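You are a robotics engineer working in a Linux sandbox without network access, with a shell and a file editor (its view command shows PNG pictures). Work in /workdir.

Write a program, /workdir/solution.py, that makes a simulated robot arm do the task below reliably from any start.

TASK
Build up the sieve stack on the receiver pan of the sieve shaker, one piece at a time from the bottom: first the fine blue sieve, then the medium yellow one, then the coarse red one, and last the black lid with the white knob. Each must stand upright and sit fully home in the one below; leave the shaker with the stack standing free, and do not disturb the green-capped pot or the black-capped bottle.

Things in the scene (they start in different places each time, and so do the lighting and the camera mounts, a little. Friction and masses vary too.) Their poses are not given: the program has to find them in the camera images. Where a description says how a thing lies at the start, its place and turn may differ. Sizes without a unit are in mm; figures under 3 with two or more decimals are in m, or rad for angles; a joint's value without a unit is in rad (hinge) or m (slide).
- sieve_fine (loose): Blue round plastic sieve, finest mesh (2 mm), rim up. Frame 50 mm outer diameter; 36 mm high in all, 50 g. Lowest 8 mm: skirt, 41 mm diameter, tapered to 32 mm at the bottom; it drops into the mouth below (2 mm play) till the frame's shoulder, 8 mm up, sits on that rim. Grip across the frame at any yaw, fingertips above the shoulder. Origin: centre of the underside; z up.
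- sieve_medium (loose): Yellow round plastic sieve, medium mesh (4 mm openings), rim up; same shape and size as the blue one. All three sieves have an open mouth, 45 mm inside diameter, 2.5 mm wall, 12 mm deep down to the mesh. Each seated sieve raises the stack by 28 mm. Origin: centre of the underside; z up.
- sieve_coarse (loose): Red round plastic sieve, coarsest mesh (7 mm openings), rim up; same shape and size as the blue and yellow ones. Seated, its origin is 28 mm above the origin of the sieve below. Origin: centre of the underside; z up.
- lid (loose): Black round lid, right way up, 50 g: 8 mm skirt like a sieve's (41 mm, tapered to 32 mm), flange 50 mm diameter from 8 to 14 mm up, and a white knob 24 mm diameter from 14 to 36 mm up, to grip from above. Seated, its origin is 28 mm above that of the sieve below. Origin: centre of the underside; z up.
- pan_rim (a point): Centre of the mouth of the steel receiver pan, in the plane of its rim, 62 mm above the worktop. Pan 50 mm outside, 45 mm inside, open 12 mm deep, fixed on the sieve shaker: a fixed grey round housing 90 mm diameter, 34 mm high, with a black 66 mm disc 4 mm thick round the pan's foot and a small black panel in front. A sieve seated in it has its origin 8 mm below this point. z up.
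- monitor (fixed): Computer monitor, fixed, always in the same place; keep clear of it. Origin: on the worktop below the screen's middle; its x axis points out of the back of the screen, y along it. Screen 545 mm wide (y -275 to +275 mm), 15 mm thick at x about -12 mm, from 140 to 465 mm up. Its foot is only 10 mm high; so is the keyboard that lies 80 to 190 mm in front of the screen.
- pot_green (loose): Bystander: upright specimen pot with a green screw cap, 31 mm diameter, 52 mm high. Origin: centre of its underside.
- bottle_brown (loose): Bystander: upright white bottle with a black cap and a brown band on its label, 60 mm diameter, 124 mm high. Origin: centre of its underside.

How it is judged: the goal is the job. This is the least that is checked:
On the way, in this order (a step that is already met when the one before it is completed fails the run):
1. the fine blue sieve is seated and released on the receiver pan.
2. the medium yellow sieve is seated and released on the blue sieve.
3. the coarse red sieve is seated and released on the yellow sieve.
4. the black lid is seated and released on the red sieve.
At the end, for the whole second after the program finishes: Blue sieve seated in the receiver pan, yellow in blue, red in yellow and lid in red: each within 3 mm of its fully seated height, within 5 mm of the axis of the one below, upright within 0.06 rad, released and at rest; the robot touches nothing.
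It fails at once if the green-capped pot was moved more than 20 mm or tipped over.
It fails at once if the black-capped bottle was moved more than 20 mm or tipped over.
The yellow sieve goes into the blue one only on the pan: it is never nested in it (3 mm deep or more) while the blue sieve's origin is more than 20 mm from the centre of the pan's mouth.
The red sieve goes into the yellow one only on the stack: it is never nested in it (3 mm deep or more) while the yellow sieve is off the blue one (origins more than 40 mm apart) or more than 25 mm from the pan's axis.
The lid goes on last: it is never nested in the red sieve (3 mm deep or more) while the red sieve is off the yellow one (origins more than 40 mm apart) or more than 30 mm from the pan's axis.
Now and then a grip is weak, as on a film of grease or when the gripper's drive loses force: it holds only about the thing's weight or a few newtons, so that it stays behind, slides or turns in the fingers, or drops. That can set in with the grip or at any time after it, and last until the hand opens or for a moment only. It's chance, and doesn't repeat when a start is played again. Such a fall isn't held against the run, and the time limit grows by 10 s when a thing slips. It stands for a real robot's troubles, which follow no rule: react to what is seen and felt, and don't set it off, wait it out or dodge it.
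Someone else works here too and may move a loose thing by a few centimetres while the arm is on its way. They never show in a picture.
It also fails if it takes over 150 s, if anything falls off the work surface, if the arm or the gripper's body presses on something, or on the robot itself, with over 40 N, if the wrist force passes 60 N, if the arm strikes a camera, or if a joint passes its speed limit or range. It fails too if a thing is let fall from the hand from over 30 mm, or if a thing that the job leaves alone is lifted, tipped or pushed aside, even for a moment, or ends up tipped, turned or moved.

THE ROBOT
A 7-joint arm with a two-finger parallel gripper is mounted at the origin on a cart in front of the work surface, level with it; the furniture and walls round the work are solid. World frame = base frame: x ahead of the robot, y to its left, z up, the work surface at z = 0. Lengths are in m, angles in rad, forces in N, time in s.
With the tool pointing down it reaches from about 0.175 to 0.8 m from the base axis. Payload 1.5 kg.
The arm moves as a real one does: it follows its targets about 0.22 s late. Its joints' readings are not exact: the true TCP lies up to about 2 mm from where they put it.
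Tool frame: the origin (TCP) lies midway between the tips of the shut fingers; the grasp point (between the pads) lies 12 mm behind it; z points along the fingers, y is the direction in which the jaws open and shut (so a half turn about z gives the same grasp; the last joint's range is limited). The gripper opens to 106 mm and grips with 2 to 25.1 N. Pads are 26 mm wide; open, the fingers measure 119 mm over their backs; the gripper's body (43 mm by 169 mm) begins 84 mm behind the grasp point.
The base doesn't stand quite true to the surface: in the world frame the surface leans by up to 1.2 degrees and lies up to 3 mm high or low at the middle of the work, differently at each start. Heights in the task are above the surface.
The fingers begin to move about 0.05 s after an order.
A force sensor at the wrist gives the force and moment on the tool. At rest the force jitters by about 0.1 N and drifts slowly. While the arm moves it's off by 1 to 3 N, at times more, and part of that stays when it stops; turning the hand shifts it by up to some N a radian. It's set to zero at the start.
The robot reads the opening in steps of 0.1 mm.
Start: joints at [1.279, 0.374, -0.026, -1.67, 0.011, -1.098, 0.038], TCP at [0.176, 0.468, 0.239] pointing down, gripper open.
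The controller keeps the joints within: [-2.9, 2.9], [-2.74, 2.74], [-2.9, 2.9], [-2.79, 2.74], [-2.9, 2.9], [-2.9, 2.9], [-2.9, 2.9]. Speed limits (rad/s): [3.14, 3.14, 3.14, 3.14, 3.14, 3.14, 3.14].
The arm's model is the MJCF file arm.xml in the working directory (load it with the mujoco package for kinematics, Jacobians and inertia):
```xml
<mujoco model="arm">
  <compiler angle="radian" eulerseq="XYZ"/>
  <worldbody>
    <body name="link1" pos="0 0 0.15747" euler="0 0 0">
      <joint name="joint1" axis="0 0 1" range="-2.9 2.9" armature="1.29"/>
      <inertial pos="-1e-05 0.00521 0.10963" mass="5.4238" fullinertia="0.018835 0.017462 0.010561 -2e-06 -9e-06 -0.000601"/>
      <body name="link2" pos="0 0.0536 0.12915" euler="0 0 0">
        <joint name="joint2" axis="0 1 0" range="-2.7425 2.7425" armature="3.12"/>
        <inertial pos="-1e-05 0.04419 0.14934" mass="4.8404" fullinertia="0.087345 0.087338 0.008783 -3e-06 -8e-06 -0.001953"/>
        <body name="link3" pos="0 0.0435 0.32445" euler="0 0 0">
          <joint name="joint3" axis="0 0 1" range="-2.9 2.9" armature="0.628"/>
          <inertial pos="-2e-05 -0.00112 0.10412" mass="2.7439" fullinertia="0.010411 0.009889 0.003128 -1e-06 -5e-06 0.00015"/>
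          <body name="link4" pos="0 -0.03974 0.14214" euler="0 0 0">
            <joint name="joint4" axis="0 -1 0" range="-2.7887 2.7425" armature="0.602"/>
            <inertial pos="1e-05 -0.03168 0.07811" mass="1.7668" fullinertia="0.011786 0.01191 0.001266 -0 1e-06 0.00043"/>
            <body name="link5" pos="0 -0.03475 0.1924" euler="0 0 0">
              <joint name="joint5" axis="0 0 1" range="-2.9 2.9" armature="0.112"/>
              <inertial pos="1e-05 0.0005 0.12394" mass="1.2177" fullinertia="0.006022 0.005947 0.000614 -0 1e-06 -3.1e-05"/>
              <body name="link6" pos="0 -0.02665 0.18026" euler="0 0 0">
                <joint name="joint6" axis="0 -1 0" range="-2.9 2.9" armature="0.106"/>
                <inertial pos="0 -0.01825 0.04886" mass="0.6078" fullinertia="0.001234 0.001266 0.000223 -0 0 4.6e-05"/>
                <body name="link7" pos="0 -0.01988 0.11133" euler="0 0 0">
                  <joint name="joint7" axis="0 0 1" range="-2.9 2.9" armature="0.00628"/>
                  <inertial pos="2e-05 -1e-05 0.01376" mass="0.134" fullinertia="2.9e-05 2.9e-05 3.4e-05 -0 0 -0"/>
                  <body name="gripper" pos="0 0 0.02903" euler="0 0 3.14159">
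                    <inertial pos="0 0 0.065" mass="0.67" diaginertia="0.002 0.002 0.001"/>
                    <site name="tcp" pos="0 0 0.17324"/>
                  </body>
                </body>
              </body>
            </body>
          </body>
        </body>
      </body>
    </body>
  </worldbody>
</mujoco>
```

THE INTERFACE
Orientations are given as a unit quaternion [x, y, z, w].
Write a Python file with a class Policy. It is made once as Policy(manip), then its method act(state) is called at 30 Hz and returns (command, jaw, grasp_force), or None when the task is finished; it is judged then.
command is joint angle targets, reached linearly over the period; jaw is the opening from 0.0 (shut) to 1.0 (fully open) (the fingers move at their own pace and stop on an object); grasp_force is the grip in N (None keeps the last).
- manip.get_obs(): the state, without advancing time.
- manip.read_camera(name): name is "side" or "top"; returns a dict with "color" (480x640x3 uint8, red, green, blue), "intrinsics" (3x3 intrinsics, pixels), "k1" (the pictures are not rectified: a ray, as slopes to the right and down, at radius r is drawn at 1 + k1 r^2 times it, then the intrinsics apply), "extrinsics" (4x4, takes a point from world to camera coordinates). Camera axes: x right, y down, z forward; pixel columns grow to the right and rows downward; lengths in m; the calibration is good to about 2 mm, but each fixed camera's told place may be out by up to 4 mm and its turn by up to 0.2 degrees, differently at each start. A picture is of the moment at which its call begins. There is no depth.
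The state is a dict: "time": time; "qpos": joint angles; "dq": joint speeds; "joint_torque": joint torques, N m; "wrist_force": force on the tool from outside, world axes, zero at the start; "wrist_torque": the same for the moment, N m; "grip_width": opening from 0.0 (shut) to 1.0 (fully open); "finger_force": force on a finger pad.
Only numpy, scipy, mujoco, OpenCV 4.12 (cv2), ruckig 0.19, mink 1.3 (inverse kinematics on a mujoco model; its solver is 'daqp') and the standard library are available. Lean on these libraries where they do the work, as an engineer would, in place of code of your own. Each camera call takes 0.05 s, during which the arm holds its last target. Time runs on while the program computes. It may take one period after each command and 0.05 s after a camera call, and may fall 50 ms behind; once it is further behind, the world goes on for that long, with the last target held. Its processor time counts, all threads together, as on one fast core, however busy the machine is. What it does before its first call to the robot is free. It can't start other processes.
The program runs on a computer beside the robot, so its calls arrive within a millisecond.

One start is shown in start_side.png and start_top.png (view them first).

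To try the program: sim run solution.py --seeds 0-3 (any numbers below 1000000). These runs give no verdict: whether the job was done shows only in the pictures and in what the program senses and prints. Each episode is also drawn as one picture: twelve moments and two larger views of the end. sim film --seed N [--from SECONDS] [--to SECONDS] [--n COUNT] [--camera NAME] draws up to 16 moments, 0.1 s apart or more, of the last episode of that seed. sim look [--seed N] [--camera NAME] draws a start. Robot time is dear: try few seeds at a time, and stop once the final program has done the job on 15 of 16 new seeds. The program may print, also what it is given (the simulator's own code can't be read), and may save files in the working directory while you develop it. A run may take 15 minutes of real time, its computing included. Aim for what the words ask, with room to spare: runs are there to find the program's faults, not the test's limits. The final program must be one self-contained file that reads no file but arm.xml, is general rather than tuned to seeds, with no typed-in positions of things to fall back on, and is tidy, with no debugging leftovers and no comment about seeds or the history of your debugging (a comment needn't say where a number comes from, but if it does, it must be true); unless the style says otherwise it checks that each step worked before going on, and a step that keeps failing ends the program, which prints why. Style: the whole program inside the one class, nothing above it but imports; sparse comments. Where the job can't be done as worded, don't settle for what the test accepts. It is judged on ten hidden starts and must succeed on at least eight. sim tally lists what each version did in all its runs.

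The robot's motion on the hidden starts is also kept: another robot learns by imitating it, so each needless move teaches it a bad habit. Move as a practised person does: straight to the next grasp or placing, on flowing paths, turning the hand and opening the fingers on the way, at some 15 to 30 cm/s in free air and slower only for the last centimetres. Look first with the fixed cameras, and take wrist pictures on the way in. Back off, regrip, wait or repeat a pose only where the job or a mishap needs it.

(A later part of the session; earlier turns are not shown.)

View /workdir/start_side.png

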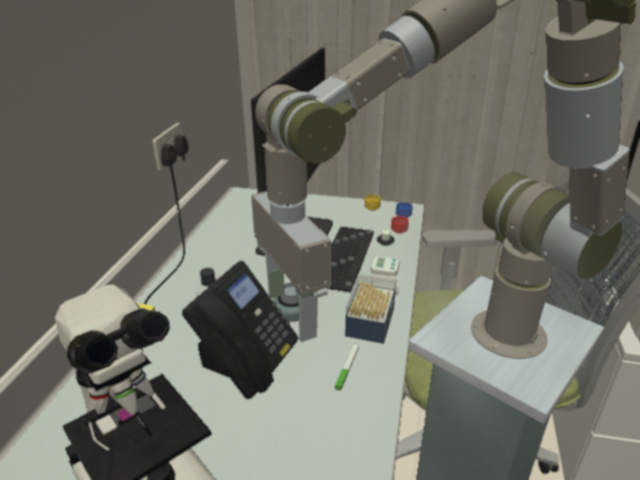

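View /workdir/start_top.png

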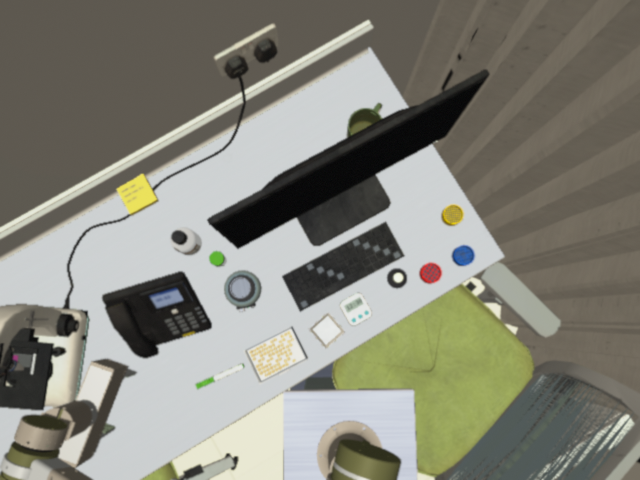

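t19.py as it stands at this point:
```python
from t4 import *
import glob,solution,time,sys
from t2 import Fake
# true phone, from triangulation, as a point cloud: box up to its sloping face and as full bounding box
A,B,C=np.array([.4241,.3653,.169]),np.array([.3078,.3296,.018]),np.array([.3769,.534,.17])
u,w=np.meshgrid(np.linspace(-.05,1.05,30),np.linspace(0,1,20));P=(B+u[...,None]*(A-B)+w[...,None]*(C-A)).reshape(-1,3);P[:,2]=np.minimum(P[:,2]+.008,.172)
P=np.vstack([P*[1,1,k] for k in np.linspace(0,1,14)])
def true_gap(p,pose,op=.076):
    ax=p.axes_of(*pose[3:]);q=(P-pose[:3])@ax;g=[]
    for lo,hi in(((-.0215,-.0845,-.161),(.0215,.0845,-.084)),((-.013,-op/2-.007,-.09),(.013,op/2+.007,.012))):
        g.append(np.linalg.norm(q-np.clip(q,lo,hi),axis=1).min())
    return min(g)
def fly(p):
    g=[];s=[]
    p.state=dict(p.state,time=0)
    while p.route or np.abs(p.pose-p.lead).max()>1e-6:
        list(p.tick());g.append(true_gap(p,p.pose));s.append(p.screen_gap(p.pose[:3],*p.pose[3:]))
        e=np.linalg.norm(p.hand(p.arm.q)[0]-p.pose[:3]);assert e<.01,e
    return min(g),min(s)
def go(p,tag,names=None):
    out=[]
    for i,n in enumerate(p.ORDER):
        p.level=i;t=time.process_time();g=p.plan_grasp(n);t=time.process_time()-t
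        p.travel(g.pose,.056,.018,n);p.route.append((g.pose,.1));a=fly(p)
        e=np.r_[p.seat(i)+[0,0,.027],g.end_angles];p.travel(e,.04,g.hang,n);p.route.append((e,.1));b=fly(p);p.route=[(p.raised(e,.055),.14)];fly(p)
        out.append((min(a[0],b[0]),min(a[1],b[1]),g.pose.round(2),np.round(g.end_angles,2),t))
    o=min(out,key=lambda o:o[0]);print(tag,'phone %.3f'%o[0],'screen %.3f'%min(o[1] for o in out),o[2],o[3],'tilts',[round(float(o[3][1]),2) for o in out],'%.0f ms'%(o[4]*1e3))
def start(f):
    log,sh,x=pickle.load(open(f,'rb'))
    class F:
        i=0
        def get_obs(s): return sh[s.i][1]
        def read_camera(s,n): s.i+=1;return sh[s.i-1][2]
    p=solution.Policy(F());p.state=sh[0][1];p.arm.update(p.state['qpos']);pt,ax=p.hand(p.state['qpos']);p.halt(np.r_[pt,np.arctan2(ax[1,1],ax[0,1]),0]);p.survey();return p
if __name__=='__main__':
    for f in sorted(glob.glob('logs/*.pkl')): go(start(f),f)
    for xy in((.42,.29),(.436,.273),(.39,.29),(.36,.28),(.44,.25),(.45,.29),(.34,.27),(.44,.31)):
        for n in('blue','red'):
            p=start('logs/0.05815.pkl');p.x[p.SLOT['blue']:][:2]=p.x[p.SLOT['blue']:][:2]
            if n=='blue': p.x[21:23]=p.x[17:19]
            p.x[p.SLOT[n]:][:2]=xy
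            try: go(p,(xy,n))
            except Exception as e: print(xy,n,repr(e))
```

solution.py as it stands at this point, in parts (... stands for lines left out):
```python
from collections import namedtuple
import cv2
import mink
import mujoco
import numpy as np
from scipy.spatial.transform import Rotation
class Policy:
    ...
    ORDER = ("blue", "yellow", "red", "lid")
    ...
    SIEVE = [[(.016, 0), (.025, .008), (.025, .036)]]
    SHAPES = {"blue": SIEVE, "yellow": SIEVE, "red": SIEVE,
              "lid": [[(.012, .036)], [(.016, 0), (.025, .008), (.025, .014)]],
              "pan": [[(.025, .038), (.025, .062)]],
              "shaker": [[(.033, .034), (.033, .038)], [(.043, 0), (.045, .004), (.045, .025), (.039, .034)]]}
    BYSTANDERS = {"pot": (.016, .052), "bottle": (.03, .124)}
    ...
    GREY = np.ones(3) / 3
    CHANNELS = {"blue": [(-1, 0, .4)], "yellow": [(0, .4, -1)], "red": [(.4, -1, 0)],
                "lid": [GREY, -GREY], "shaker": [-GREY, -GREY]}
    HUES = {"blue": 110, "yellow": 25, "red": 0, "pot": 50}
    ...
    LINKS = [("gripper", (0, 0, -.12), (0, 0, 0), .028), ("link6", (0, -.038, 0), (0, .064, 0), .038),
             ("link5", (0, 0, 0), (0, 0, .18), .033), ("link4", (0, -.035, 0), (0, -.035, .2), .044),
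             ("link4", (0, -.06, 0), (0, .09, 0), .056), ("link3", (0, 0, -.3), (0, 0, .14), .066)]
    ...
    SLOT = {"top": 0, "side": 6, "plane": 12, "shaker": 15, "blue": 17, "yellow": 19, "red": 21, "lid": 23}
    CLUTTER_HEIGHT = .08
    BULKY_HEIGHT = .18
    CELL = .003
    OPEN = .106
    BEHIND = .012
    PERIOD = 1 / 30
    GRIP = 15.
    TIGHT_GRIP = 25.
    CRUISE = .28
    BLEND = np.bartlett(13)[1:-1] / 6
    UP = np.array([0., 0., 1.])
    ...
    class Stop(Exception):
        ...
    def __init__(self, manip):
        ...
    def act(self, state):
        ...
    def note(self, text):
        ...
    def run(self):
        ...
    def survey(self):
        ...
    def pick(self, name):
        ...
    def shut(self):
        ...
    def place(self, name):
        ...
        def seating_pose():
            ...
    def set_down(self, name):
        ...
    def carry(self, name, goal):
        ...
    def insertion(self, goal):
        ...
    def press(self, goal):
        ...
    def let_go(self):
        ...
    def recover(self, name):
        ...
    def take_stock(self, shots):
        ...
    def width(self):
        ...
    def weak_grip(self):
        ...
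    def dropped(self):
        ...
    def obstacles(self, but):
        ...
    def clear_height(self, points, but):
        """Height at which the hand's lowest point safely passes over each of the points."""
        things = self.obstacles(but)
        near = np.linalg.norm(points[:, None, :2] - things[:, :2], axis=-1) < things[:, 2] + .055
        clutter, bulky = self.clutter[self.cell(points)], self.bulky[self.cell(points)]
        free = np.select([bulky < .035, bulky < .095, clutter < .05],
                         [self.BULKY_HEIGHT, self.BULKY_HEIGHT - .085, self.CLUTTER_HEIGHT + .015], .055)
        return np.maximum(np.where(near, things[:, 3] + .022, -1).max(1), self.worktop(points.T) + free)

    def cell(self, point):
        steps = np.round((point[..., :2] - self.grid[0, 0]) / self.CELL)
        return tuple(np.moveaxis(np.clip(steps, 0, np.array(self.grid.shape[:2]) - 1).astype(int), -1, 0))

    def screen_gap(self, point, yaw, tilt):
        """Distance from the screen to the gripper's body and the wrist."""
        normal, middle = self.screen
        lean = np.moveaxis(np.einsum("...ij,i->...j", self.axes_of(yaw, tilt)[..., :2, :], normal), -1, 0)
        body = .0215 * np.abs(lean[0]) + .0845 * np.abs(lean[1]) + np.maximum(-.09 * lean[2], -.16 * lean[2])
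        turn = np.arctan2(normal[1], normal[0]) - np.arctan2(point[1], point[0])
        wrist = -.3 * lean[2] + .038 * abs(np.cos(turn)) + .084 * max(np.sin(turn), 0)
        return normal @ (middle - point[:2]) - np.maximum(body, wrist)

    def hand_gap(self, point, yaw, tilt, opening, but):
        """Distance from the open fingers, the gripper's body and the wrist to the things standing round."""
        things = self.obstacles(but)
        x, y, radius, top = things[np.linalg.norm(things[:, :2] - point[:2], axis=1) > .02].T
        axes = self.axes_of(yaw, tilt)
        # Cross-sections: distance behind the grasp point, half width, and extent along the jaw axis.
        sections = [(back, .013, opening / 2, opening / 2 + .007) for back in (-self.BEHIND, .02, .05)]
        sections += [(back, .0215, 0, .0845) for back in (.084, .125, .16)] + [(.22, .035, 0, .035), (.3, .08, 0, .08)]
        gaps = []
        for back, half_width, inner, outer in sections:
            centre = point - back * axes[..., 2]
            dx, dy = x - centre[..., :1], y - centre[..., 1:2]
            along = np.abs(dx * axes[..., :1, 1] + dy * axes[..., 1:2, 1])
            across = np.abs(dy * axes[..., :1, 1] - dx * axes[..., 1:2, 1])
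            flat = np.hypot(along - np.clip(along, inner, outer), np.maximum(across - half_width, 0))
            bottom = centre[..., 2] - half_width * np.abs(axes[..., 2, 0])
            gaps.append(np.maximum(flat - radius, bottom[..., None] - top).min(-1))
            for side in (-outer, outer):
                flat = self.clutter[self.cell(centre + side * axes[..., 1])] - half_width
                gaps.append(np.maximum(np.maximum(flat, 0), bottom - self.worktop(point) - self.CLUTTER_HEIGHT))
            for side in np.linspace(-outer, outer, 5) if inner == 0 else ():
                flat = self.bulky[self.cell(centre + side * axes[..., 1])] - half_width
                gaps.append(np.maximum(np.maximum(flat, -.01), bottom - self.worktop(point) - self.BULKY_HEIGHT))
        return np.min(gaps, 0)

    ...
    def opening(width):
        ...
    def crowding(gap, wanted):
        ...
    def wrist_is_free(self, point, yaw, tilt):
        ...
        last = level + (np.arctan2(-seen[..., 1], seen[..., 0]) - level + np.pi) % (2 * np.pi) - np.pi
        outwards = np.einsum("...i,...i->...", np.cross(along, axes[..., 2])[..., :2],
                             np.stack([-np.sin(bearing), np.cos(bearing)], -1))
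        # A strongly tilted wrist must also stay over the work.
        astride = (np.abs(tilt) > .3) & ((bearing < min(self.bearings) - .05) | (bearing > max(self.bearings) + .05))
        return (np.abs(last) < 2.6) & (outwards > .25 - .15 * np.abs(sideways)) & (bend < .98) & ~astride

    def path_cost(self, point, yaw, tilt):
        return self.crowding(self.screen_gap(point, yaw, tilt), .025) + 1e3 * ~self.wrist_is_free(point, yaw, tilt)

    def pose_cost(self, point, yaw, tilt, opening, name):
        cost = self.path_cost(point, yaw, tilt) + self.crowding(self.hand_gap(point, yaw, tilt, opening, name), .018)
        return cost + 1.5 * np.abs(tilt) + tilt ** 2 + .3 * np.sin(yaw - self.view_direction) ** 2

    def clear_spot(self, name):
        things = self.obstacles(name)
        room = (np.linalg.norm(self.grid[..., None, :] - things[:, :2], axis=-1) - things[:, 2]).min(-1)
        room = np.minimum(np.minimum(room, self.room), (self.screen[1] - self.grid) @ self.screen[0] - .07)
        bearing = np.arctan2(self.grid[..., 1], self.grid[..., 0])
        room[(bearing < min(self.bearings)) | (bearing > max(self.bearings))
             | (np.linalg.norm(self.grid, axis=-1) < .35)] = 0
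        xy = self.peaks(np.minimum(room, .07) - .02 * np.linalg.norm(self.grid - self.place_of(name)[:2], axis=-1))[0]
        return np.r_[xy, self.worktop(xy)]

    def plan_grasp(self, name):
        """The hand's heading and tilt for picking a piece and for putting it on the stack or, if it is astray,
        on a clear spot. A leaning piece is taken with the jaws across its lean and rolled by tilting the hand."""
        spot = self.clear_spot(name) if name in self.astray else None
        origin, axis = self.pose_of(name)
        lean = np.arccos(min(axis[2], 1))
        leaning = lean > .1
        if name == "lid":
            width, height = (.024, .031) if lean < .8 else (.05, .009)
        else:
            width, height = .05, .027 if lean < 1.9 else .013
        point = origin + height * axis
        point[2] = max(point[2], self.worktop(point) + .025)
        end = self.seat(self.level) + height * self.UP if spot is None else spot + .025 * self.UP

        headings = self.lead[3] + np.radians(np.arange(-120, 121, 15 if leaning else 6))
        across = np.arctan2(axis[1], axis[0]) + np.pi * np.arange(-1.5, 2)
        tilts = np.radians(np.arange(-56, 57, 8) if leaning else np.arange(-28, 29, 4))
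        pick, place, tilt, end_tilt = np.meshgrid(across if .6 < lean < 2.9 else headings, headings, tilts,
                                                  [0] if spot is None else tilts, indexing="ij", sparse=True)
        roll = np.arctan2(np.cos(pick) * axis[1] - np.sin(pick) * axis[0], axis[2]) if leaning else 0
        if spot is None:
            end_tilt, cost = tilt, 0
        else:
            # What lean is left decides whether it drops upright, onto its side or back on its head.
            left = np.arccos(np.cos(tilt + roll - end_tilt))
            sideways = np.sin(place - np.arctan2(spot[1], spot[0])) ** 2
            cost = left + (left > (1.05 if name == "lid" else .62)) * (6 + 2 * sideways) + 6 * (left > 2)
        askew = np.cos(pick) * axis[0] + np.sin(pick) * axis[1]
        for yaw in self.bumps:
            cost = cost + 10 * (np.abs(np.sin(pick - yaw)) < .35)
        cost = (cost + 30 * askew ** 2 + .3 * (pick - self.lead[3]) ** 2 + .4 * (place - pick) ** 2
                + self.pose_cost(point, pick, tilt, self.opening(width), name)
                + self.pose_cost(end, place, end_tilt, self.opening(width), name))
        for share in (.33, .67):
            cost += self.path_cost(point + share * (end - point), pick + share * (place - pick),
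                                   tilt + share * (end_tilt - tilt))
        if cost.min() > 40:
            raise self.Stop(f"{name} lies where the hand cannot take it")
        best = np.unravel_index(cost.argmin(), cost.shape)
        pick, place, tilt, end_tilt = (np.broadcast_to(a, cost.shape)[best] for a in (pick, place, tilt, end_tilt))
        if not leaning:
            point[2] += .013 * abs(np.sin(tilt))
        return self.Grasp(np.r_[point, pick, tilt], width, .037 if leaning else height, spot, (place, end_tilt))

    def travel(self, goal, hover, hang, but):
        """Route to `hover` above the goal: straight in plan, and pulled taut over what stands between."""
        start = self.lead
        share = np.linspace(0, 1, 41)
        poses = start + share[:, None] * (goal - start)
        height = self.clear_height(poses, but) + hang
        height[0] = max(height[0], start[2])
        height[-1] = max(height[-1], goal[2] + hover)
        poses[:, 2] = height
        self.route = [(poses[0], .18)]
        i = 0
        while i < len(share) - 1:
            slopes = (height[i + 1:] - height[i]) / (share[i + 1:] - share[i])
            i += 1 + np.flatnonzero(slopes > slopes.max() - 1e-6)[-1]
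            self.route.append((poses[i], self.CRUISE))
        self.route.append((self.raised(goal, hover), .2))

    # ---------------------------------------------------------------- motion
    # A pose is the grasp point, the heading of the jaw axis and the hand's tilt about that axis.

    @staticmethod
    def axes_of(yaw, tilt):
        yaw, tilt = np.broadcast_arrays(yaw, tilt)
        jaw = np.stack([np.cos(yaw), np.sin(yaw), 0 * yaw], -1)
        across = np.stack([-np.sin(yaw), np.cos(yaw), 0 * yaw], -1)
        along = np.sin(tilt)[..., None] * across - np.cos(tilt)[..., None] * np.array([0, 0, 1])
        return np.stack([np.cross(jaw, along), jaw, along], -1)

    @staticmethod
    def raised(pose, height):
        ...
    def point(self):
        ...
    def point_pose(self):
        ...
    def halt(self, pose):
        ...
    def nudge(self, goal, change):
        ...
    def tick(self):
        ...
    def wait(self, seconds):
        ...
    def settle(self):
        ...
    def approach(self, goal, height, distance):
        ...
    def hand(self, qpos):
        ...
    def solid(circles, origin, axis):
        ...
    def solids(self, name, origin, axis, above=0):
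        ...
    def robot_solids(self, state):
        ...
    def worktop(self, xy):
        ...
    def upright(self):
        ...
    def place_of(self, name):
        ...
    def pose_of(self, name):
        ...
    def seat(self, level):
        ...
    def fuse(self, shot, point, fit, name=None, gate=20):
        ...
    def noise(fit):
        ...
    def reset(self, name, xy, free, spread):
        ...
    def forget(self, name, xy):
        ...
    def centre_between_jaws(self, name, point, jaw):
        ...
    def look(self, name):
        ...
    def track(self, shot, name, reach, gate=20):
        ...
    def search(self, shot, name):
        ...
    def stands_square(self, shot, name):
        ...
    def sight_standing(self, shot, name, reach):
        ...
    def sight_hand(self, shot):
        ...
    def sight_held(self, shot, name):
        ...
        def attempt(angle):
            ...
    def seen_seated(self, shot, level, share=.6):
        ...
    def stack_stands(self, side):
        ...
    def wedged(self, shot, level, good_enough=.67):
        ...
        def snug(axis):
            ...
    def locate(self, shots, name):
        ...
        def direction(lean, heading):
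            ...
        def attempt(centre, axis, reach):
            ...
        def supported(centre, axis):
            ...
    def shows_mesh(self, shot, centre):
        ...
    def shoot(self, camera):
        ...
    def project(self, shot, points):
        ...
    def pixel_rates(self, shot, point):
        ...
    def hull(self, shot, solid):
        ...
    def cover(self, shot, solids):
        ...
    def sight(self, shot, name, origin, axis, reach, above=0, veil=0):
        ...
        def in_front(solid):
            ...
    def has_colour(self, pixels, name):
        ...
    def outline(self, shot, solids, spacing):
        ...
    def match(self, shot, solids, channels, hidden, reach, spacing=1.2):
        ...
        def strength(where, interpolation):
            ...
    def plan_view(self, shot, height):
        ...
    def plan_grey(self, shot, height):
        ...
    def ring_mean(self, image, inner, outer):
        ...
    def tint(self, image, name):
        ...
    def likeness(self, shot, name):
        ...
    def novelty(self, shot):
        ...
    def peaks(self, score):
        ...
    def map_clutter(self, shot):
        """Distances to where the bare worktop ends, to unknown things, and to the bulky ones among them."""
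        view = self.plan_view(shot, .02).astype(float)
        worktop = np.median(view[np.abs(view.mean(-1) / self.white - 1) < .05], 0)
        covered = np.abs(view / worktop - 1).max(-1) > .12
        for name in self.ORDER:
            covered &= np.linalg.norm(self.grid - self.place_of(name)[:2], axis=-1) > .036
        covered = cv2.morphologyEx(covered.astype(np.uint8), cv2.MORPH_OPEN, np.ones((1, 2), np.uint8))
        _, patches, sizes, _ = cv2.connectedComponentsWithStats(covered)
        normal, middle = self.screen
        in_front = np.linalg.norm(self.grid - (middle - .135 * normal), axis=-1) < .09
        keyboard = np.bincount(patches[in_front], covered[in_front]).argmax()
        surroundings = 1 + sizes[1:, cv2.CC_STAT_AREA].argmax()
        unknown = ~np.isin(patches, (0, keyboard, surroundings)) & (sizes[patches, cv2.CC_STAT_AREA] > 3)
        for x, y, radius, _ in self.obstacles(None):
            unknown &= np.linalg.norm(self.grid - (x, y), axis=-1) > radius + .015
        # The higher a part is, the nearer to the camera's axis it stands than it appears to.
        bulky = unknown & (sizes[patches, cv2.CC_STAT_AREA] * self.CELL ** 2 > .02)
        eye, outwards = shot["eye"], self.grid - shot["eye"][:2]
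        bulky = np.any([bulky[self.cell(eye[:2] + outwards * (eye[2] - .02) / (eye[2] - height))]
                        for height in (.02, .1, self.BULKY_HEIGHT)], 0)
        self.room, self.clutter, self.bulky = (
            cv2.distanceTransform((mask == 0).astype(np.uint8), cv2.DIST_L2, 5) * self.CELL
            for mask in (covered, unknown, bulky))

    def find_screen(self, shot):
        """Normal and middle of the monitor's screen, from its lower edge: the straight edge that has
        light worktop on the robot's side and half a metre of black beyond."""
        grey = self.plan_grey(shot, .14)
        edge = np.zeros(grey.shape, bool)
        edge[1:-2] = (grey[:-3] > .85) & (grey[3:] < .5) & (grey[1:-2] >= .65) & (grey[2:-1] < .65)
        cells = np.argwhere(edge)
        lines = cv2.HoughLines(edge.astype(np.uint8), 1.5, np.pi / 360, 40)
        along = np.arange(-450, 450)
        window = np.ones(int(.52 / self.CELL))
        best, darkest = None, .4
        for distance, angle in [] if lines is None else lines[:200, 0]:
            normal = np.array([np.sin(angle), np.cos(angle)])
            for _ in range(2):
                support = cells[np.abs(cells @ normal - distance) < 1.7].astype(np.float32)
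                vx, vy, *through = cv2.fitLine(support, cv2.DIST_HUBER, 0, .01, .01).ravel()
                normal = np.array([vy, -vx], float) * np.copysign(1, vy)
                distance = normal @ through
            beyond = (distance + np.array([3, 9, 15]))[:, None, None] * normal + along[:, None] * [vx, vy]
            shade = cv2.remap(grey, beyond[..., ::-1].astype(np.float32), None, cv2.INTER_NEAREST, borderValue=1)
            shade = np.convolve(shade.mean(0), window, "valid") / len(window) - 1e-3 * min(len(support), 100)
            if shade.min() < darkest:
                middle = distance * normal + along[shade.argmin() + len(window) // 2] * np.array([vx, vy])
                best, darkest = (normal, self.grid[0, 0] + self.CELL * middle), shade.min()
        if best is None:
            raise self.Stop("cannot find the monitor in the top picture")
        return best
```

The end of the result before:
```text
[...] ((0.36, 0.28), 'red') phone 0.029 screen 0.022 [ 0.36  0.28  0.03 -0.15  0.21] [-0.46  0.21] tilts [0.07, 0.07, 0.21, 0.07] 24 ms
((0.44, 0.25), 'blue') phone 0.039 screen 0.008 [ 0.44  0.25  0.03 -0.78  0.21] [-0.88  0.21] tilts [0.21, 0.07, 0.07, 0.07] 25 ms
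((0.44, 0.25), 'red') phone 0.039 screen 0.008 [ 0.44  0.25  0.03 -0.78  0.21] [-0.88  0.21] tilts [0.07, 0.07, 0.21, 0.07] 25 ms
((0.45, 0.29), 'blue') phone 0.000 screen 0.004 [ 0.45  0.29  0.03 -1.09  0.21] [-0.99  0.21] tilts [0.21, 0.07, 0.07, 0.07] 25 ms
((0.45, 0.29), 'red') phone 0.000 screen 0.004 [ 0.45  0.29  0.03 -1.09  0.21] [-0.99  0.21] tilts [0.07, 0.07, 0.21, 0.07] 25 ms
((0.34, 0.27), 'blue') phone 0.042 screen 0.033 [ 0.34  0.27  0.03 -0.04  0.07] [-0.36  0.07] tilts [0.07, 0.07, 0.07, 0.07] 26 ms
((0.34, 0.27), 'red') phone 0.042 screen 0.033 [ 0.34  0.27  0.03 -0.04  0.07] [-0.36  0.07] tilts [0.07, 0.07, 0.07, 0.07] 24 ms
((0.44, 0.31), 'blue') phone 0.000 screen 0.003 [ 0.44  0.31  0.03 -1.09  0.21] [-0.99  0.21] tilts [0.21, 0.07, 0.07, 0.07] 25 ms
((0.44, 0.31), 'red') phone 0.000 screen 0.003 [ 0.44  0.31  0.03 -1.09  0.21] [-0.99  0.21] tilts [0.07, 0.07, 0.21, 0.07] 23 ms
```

```bash
cd /workdir && python - <<'E'
s=open('solution.py').read()
def rep(a,b):
    global s
    assert s.count(a)==1,(s.count(a),a)
    s=s.replace(a,b)
a=s.index('    def screen_gap'); b=s.index('    def hand_gap')
s=s[:a]+'''    def screen_gap(self, point, yaw, tilt):
        """Distance from the screen to the gripper's body and the wrist, along the best of a fan of directions."""
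        normal, _, ends = self.screen
        fan = np.arctan2(normal[1], normal[0]) + np.linspace(-1.35, 1.35, 11)
        towards = np.array([np.cos(fan), np.sin(fan)])
        lean = np.einsum("...ij,ik->j...k", self.axes_of(yaw, tilt)[..., :2, :], towards)
        body = .0215 * np.abs(lean[0]) + .0845 * np.abs(lean[1]) + np.maximum(-.09 * lean[2], -.16 * lean[2])
        turn = fan - np.arctan2(point[..., 1:2], point[..., :1])
        wrist = -.3 * lean[2] + np.maximum(.038 * np.abs(np.cos(turn)) + .084 * np.sin(turn), .038)
        return ((ends @ towards).min(0) - point[..., :2] @ towards - np.maximum(body, wrist)).max(-1)

'''+s[b:]
a=s.index('    def path_cost'); b=s.index('    def clear_spot')
s=s[:a]+'''    def pose_cost(self, point, yaw, tilt, opening, name):
        return (self.crowding(self.screen_gap(point, yaw, tilt), .025)
                + self.crowding(self.hand_gap(point, yaw, tilt, opening, name), .018)
                + 1e3 * ~self.wrist_is_free(point, yaw, tilt)
                + 1.5 * np.abs(tilt) + tilt ** 2 + .3 * np.sin(yaw - self.view_direction) ** 2)

'''+s[b:]
rep('''            cost += self.path_cost(point + share * (end - point), pick + share * (place - pick),
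                                   tilt + share * (end_tilt - tilt))
''','''            cost += 1e3 * ~self.wrist_is_free(point + share * (end - point), pick + share * (place - pick),
                                              tilt + share * (end_tilt - tilt))
''')
a=s.index('    def travel'); b=s.index('    # ---------------------------------------------------------------- motion')
s=s[:a]+'''    def travel(self, goal, hover, hang, but):
        """Route to `hover` above the goal, pulled taut past the screen and over what stands between."""
        poses = np.linspace(self.lead, goal, 41)
        retreats = np.arange(0, .12, .004)
        away = -np.r_[self.screen[0], 0]
        gaps = self.screen_gap(poses[:, :3] + retreats[:, None, None] * away, poses[:, 3], poses[:, 4])
        wanted = np.interp(np.arange(41), [0, 4, 36, 40], np.minimum([gaps[0, 0], 1, 1, gaps[0, -1]], .022))
        poses[:, :3] += self.taut(retreats[(gaps >= wanted - 1e-6).argmax(0)])[:, None] * away
        height = self.clear_height(poses, but) + hang
        height[0] = max(height[0], self.lead[2])
        height[-1] = max(height[-1], goal[2] + hover)
        poses[:, 2] = self.taut(height)
        self.route = [(poses[0], .18)] + [(pose, self.CRUISE) for pose in poses[1:]] + [(self.raised(goal, hover), .2)]

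    @staticmethod
    def taut(values):
        """The lowest concave profile that passes over evenly spaced values."""
        corners = [0]
        while corners[-1] < len(values) - 1:
            i = corners[-1]
            slopes = (values[i + 1:] - values[i]) / np.arange(1, len(values) - i)
            corners.append(i + 1 + slopes.argmax())
        return np.interp(np.arange(len(values)), corners, values[corners])

'''+s[b:]
rep('        normal, middle = self.screen\n','        normal, middle, _ = self.screen\n')
rep('''"""Normal and middle of the monitor's screen, from its lower edge: the straight edge that has
        light worktop''','''"""Normal, middle and ends of the monitor's screen, from its lower edge: the straight edge that has
        light worktop''')
rep('''                best, darkest = (normal, self.grid[0, 0] + self.CELL * middle), shade.min()
''','''                best, darkest = (normal, self.grid[0, 0] + self.CELL * middle), shade.min()
''')
rep('''            raise self.Stop("cannot find the monitor in the top picture")
        return best
''','''            raise self.Stop("cannot find the monitor in the top picture")
        normal, middle = best
        ends = []
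        for side in (-1, 1):
            line = middle + side * np.arange(.2, .34, self.CELL)[:, None] * [-normal[1], normal[0]]
            dark = grey[self.cell(line + .006 * normal)] < .75
            ends.append(line[-1 if dark.all() else dark.argmin()])
        return normal, middle, np.array(ends)
''')
open('solution.py','w').write(s)
E
awk 'length>120' solution.py
sed -i "s/print(tag,'phone/print(tag,p.screen[2].round(3).ravel(),'phone/" t19.py; python t19.py
```

```text
logs/0.04597.pkl [ 0.764 -0.29   0.476  0.251] phone 0.031 screen 0.021 [ 0.48 -0.3   0.03 -1.2   0.  ] [-2.03  0.  ] tilts [0.0, 0.0, 0.0, 0.0] 20 ms
logs/0.04658.pkl [ 0.795 -0.335  0.482  0.251] phone 0.074 screen 0.037 [ 0.39  0.22  0.03 -0.57  0.  ] [-0.67  0.  ] tilts [0.0, 0.0, 0.0, 0.0] 19 ms
logs/0.04854.pkl [ 0.766 -0.29   0.48   0.248] phone 0.057 screen 0.017 [ 0.4  -0.2   0.02  0.48  0.  ] [0.58 0.  ] tilts [0.0, 0.0, 0.0, 0.0] 20 ms
logs/0.05815.pkl [ 0.776 -0.302  0.479  0.251] phone 0.013 screen 0.017 [ 0.42  0.28  0.03 -2.24  0.07] [-1.93  0.07] tilts [0.07, 0.07, 0.07, 0.07] 19 ms
logs/0.05863.pkl [ 0.793 -0.344  0.481  0.249] phone 0.081 screen 0.021 [ 0.4   0.22  0.03 -0.57  0.14] [-0.99  0.14] tilts [0.14, 0.21, 0.14, 0.21] 19 ms
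logs/0.06341.pkl [ 0.762 -0.284  0.476  0.251] phone 0.034 screen 0.022 [ 0.43  0.24  0.02 -1.72  0.07] [-1.41  0.07] tilts [0.0, 0.0, 0.07, 0.0] 19 ms
logs/0.06791.pkl [ 0.764 -0.286  0.48   0.251] phone 0.065 screen 0.036 [ 0.4  -0.18  0.03 -0.57  0.  ] [-0.46  0.  ] tilts [0.0, 0.0, 0.0, 0.0] 20 ms
logs/0.06810.pkl [ 0.765 -0.288  0.481  0.249] phone 0.062 screen 0.039 [ 0.35  0.24  0.03 -0.46  0.  ] [-0.67  0.  ] tilts [0.0, 0.0, 0.0, 0.0] 19 ms
logs/0.06980.pkl [ 0.771 -0.297  0.48   0.249] phone 0.062 screen 0.018 [ 0.49 -0.34  0.03 -0.04  0.  ] [0.48 0.  ] tilts [0.0, 0.0, 0.14, 0.0] 20 ms
logs/0.07290.pkl [ 0.761 -0.291  0.479  0.247] phone 0.066 screen 0.030 [ 0.5  -0.32  0.02 -0.36  0.  ] [-0.04  0.  ] tilts [0.0, 0.0, 0.0, 0.0] 20 ms
logs/0.07372.pkl [ 0.766 -0.295  0.476  0.248] phone 0.069 screen 0.023 [ 0.53 -0.32  0.03 -1.09  0.  ] [-0.36  0.  ] tilts [0.0, 0.0, 0.07, 0.0] 20 ms
logs/0.07428.pkl [ 0.767 -0.296  0.479  0.252] phone 0.098 screen 0.037 [ 0.38  0.2   0.03 -0.57  0.14] [-0.67  0.14] tilts [0.14, 0.14, 0.14, 0.14] 18 ms
logs/0.07552.pkl [ 0.777 -0.308  0.482  0.247] phone 0.063 screen 0.020 [ 0.57 -0.18  0.03 -0.46  0.  ] [-0.57  0.  ] tilts [0.0, 0.0, 0.0, 0.0] 18 ms
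logs/0.07580.pkl [ 0.791 -0.343  0.48   0.247] phone 0.042 screen 0.021 [ 0.37  0.27  0.03 -0.04  0.21] [-0.67  0.21] tilts [0.21, 0.21, 0.21, 0.21] 18 ms
logs/0.07655.pkl [ 0.763 -0.291  0.478  0.249] phone 0.076 screen 0.040 [ 0.39  0.21  0.03 -0.67  0.  ] [-0.78  0.  ] tilts [0.0, 0.0, 0.0, 0.0] 18 ms
logs/0.07853.pkl [ 0.789 -0.341  0.478  0.249] phone 0.064 screen 0.022 [ 0.41  0.21  0.03 -0.78  0.  ] [-0.78  0.  ] tilts [0.0, 0.0, 0.0, 0.0] 17 ms
logs/0.08063.pkl [ 0.77  -0.304  0.479  0.249] phone 0.056 screen 0.037 [ 0.35  0.24  0.03 -0.46  0.07] [-0.67  0.07] tilts [0.07, 0.07, 0.07, 0.07] 18 ms
logs/0.08184.pkl [ 0.773 -0.299  0.477  0.252] phone 0.078 screen 0.025 [ 0.44 -0.17  0.03 -0.67  0.  ] [-0.78  0.  ] tilts [0.0, 0.0, 0.0, 0.21] 18 ms
logs/0.08286.pkl [ 0.783 -0.319  0.482  0.249] phone 0.080 screen 0.053 [ 0.42 -0.15  0.02 -0.57  0.  ] [-0.46  0.  ] tilts [0.0, 0.0, 0.0, 0.0] 19 ms
logs/0.09862.pkl [ 0.765 -0.289  0.48   0.25 ] phone 0.040 screen 0.014 [ 0.41  0.25  0.03  0.69 -0.07] [ 0.58 -0.07] tilts [-0.07, 0.0, 0.0, 0.0] 19 ms
((0.42, 0.29), 'blue') [ 0.776 -0.302  0.479  0.251] phone 0.025 screen 0.017 [ 0.42  0.29  0.03  0.37 -0.07] [ 0.69 -0.07] tilts [-0.07, 0.07, 0.07, 0.07] 19 ms
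((0.42, 0.29), 'red') [ 0.776 -0.302  0.479  0.251] phone 0.021 screen 0.017 [ 0.42  0.29  0.03 -2.45  0.07] [-2.03  0.07] tilts [0.07, 0.07, 0.07, 0.07] 19 ms
((0.436, 0.273), 'blue') [ 0.776 -0.302  0.479  0.251] phone 0.025 screen 0.015 [ 0.44  0.27  0.03  0.58 -0.21] [ 0.79 -0.21] tilts [-0.21, 0.07, 0.07, 0.07] 19 ms
((0.436, 0.273), 'red') [ 0.776 -0.302  0.479  0.251] phone 0.024 screen 0.018 [ 0.44  0.27  0.03 -2.14  0.07] [-1.72  0.07] tilts [0.07, 0.07, 0.07, 0.07] 20 ms
((0.39, 0.29), 'blue') [ 0.776 -0.302  0.479  0.251] phone 0.034 screen 0.017 [0.39 0.29 0.03 0.37 0.07] [-0.04  0.07] tilts [0.07, 0.07, 0.07, 0.07] 20 ms
((0.39, 0.29), 'red') [ 0.776 -0.302  0.479  0.251] phone 0.041 screen 0.016 [0.39 0.29 0.03 0.37 0.07] [-0.04  0.07] tilts [0.07, 0.07, 0.07, 0.07] 18 ms
((0.36, 0.28), 'blue') [ 0.776 -0.302  0.479  0.251] phone 0.047 screen 0.022 [0.36 0.28 0.03 0.27 0.07] [-0.15  0.07] tilts [0.07, 0.07, 0.07, 0.07] 18 ms
((0.36, 0.28), 'red') [ 0.776 -0.302  0.479  0.251] phone 0.047 screen 0.022 [0.36 0.28 0.03 0.27 0.07] [-0.15  0.07] tilts [0.07, 0.07, 0.07, 0.07] 18 ms
((0.44, 0.25), 'blue') [ 0.776 -0.302  0.479  0.251] phone 0.021 screen 0.017 [ 0.44  0.25  0.03  1.   -0.21] [ 0.79 -0.21] tilts [-0.21, 0.07, 0.07, 0.07] 19 ms
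((0.44, 0.25), 'red') [ 0.776 -0.302  0.479  0.251] phone 0.030 screen 0.019 [ 0.44  0.25  0.03 -2.14  0.14] [-1.72  0.14] tilts [0.07, 0.07, 0.14, 0.07] 18 ms
((0.45, 0.29), 'blue') [ 0.776 -0.302  0.479  0.251] phone 0.017 screen 0.016 [ 0.45  0.29  0.03  0.58 -0.21] [ 0.79 -0.21] tilts [-0.21, 0.07, 0.07, 0.07] 19 ms
((0.45, 0.29), 'red') [ 0.776 -0.302  0.479  0.251] phone 0.026 screen 0.019 [ 0.45  0.29  0.03 -2.14  0.07] [-1.72  0.07] tilts [0.07, 0.07, 0.07, 0.07] 20 ms
((0.34, 0.27), 'blue') [ 0.776 -0.302  0.479  0.251] phone 0.042 screen 0.033 [ 0.34  0.27  0.03 -0.04  0.07] [-0.36  0.07] tilts [0.07, 0.07, 0.07, 0.07] 22 ms
((0.34, 0.27), 'red') [ 0.776 -0.302  0.479  0.251] phone 0.042 screen 0.033 [ 0.34  0.27  0.03 -0.04  0.07] [-0.36  0.07] tilts [0.07, 0.07, 0.07, 0.07] 19 ms
((0.44, 0.31), 'blue') [ 0.776 -0.302  0.479  0.251] phone 0.017 screen 0.016 [ 0.44  0.31  0.03  0.48 -0.07] [ 0.69 -0.07] tilts [-0.07, 0.07, 0.07, 0.07] 19 ms
((0.44, 0.31), 'red') [ 0.776 -0.302  0.479  0.251] phone 0.023 screen 0.016 [ 0.44  0.31  0.03 -2.66  0.07] [-2.14  0.07] tilts [0.07, 0.07, 0.07, 0.07] 20 ms
```

```bash
cd /workdir && sed -i 's/+ .3 \* np.sin(yaw - self.view_direction)/+ np.sin(yaw - self.view_direction)/; s/\[bulky < .035, bulky/[bulky < .05, bulky/' solution.py && sed -i "s/p.screen\[2\].round(3).ravel(),//" t19.py && python t19.py; cat t9.py | head -40
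```

```text
logs/0.04597.pkl phone 0.031 screen 0.021 [ 0.48 -0.3   0.03 -0.99  0.  ] [-2.03  0.  ] tilts [0.0, 0.0, 0.0, 0.0] 21 ms
logs/0.04658.pkl phone 0.074 screen 0.037 [ 0.39  0.22  0.03 -0.57  0.  ] [-0.78  0.  ] tilts [0.0, 0.0, 0.0, 0.0] 21 ms
logs/0.04854.pkl phone 0.036 screen 0.023 [ 0.4  -0.2   0.02 -1.09  0.  ] [-2.24  0.  ] tilts [0.0, 0.0, 0.0, 0.0] 21 ms
logs/0.05815.pkl phone 0.013 screen 0.020 [ 0.42  0.28  0.03 -2.24  0.07] [-1.3   0.07] tilts [0.07, 0.07, 0.07, 0.07] 20 ms
logs/0.05863.pkl phone 0.081 screen 0.021 [ 0.4   0.22  0.03 -0.57  0.14] [-0.99  0.14] tilts [0.14, 0.21, 0.14, 0.21] 20 ms
logs/0.06341.pkl phone 0.034 screen 0.021 [ 0.43  0.24  0.02 -1.72  0.07] [-1.2   0.07] tilts [0.0, 0.0, 0.07, 0.0] 20 ms
logs/0.06791.pkl phone 0.065 screen 0.036 [ 0.4  -0.18  0.03 -0.67  0.  ] [-0.46  0.  ] tilts [0.0, 0.0, 0.0, 0.0] 21 ms
logs/0.06810.pkl phone 0.062 screen 0.039 [ 0.35  0.24  0.03 -0.46  0.  ] [-0.78  0.  ] tilts [0.0, 0.0, 0.0, 0.0] 19 ms
logs/0.06980.pkl phone 0.056 screen 0.025 [ 0.41 -0.14  0.03 -0.67  0.  ] [-0.78  0.  ] tilts [0.14, 0.0, 0.14, 0.0] 19 ms
logs/0.07290.pkl phone 0.066 screen 0.031 [ 0.5  -0.32  0.02 -0.57  0.  ] [-0.04  0.  ] tilts [0.0, 0.0, 0.0, 0.0] 20 ms
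logs/0.07372.pkl phone 0.069 screen 0.023 [ 0.53 -0.32  0.03 -1.09  0.  ] [-0.36  0.  ] tilts [0.0, 0.0, 0.07, 0.0] 23 ms
logs/0.07428.pkl phone 0.098 screen 0.038 [ 0.38  0.2   0.03 -0.57  0.14] [-0.78  0.14] tilts [0.14, 0.14, 0.14, 0.14] 19 ms
logs/0.07552.pkl phone 0.055 screen 0.020 [ 0.57 -0.18  0.03 -0.67  0.  ] [-0.78  0.  ] tilts [0.0, 0.0, 0.0, 0.0] 19 ms
logs/0.07580.pkl phone 0.042 screen 0.020 [ 0.37  0.27  0.03 -0.04  0.21] [-0.67  0.21] tilts [0.21, 0.21, 0.21, 0.21] 19 ms
logs/0.07655.pkl phone 0.076 screen 0.040 [ 0.39  0.21  0.03 -0.67  0.  ] [-0.88  0.  ] tilts [0.0, 0.0, 0.0, 0.0] 18 ms
logs/0.07853.pkl phone 0.064 screen 0.022 [ 0.41  0.21  0.03 -0.78  0.  ] [-0.88  0.  ] tilts [0.0, 0.0, 0.0, 0.0] 18 ms
logs/0.08063.pkl phone 0.056 screen 0.038 [ 0.35  0.24  0.03 -0.46  0.07] [-0.78  0.07] tilts [0.07, 0.07, 0.07, 0.07] 19 ms
logs/0.08184.pkl phone 0.076 screen 0.029 [ 0.49 -0.3   0.03 -1.3   0.  ] [-0.36  0.  ] tilts [0.0, 0.0, 0.0, 0.21] 21 ms
logs/0.08286.pkl phone 0.080 screen 0.053 [ 0.42 -0.15  0.02 -0.67  0.  ] [-0.46  0.  ] tilts [0.0, 0.0, 0.0, 0.0] 23 ms
logs/0.09862.pkl phone 0.028 screen 0.021 [ 0.41  0.25  0.03 -2.03  0.  ] [-1.3  0. ] tilts [0.0, 0.0, 0.0, 0.0] 22 ms
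((0.42, 0.29), 'blue') phone 0.026 screen 0.014 [0.42 0.29 0.03 0.48 0.  ] [-0.46  0.  ] tilts [0.0, 0.07, 0.07, 0.07] 22 ms
((0.42, 0.29), 'red') phone 0.021 screen 0.018 [ 0.42  0.29  0.03 -2.45  0.07] [-1.41  0.07] tilts [0.07, 0.07, 0.07, 0.07] 20 ms
((0.436, 0.273), 'blue') phone 0.016 screen 0.019 [ 0.44  0.27  0.03 -2.03  0.07] [-1.3   0.07] tilts [0.07, 0.07, 0.07, 0.07] 22 ms
((0.436, 0.273), 'red') phone 0.016 screen 0.019 [ 0.44  0.27  0.03 -2.03  0.07] [-1.3   0.07] tilts [0.07, 0.07, 0.07, 0.07] 21 ms
((0.39, 0.29), 'blue') phone 0.040 screen 0.015 [0.39 0.29 0.03 0.27 0.07] [-0.57  0.07] tilts [0.07, 0.07, 0.07, 0.07] 22 ms
((0.39, 0.29), 'red') phone 0.046 screen 0.015 [0.39 0.29 0.03 0.27 0.07] [-0.57  0.07] tilts [0.07, 0.07, 0.07, 0.07] 20 ms
((0.36, 0.28), 'blue') phone 0.038 screen 0.021 [0.36 0.28 0.03 0.06 0.14] [-0.67  0.14] tilts [0.14, 0.07, 0.07, 0.07] 21 ms
((0.36, 0.28), 'red') phone 0.038 screen 0.021 [0.36 0.28 0.03 0.06 0.14] [-0.67  0.14] tilts [0.07, 0.07, 0.14, 0.07] 20 ms
((0.44, 0.25), 'blue') phone 0.027 screen 0.018 [ 0.44  0.25  0.03 -1.93  0.07] [-1.2   0.07] tilts [0.07, 0.07, 0.07, 0.07] 22 ms
((0.44, 0.25), 'red') phone 0.028 screen 0.018 [ 0.44  0.25  0.03 -1.93  0.07] [-1.2   0.07] tilts [0.07, 0.07, 0.07, 0.07] 20 ms
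((0.45, 0.29), 'blue') phone 0.014 screen 0.019 [ 0.45  0.29  0.03 -2.14  0.07] [-1.3   0.07] tilts [0.07, 0.07, 0.07, 0.07] 22 ms
((0.45, 0.29), 'red') phone 0.026 screen 0.019 [ 0.45  0.29  0.03 -2.14  0.07] [-1.3   0.07] tilts [0.07, 0.07, 0.07, 0.07] 21 ms
((0.34, 0.27), 'blue') phone 0.042 screen 0.034 [ 0.34  0.27  0.03 -0.04  0.07] [-0.67  0.07] tilts [0.07, 0.07, 0.07, 0.07] 22 ms
((0.34, 0.27), 'red') phone 0.042 screen 0.034 [ 0.34  0.27  0.03 -0.04  0.07] [-0.67  0.07] tilts [0.07, 0.07, 0.07, 0.07] 21 ms
((0.44, 0.31), 'blue') phone 0.023 screen 0.014 [0.44 0.31 0.03 0.37 0.  ] [-0.57  0.  ] tilts [0.0, 0.07, 0.07, 0.07] 22 ms
((0.44, 0.31), 'red') phone 0.035 screen 0.014 [0.44 0.31 0.03 0.37 0.  ] [-0.57  0.  ] tilts [0.07, 0.07, 0.0, 0.07] 20 ms
from util import *
from t2 import Fake
from solution import Policy
import time,mink
np.set_printoptions(legacy='1.25')
rng=np.random.default_rng(0);res=[]
for s in range(8):
    d=load(s);p=Policy(Fake(d));p.state=d['obs'];p.arm.update(d['obs']['qpos'])
    pt,ax=p.hand(d['obs']['qpos']);p.halt(np.r_[pt,np.arctan2(ax[1,1],ax[0,1]),0]);p.survey()
    for k in range(4):
        p.level=rng.integers(4);n=p.ORDER[p.level];p.astray={}
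        p.arm.update(d['obs']['qpos']);p.halt(np.r_[pt,np.arctan2(ax[1,1],ax[0,1]),0]);p.route=[(np.r_[.27,0,.28,-1.05,0],.3)];list(p.settle())
        a=rng.uniform(.2,.8);c=a*np.array([.38,.24])+(1-a)*np.array([.52,-.22])+rng.normal(0,.025,2)
        l=rng.choice([np.pi/2 if n!='lid' else 2.1,np.pi],p=[.7,.3]);h=rng.uniform(0,6.28);axis=np.array([np.sin(l)*np.cos(h),np.sin(l)*np.sin(h),np.cos(l)])
        p.astray[n]=(np.r_[c,.03]-.018*axis,axis);t=time.time();print(s,n,c,round(l,1))
        try: g=p.plan_grasp(n)
        except p.Stop as e: print('STOP');continue
        t=time.time()-t;Q=[];err=0
        end=np.r_[(p.seat(p.level) if g.spot is None else g.spot)+[0,0,.027],g.end_angles]
        for goal in(g.pose,end):
            p.travel(goal,.05,.03,n);p.route.append((goal,.1))
            for q,_,_ in p.settle(): Q.append(q.copy());err=max(err,np.linalg.norm(p.hand(q)[0]-p.pose[:3]))
        Q=np.array(Q);print('      t %.2f maxv %.2f err %.4f'%(t,np.abs(np.diff(Q,axis=0)).max()*30,err),np.abs(Q).max(0).round(1),Q[:,5].max().round(2))
```

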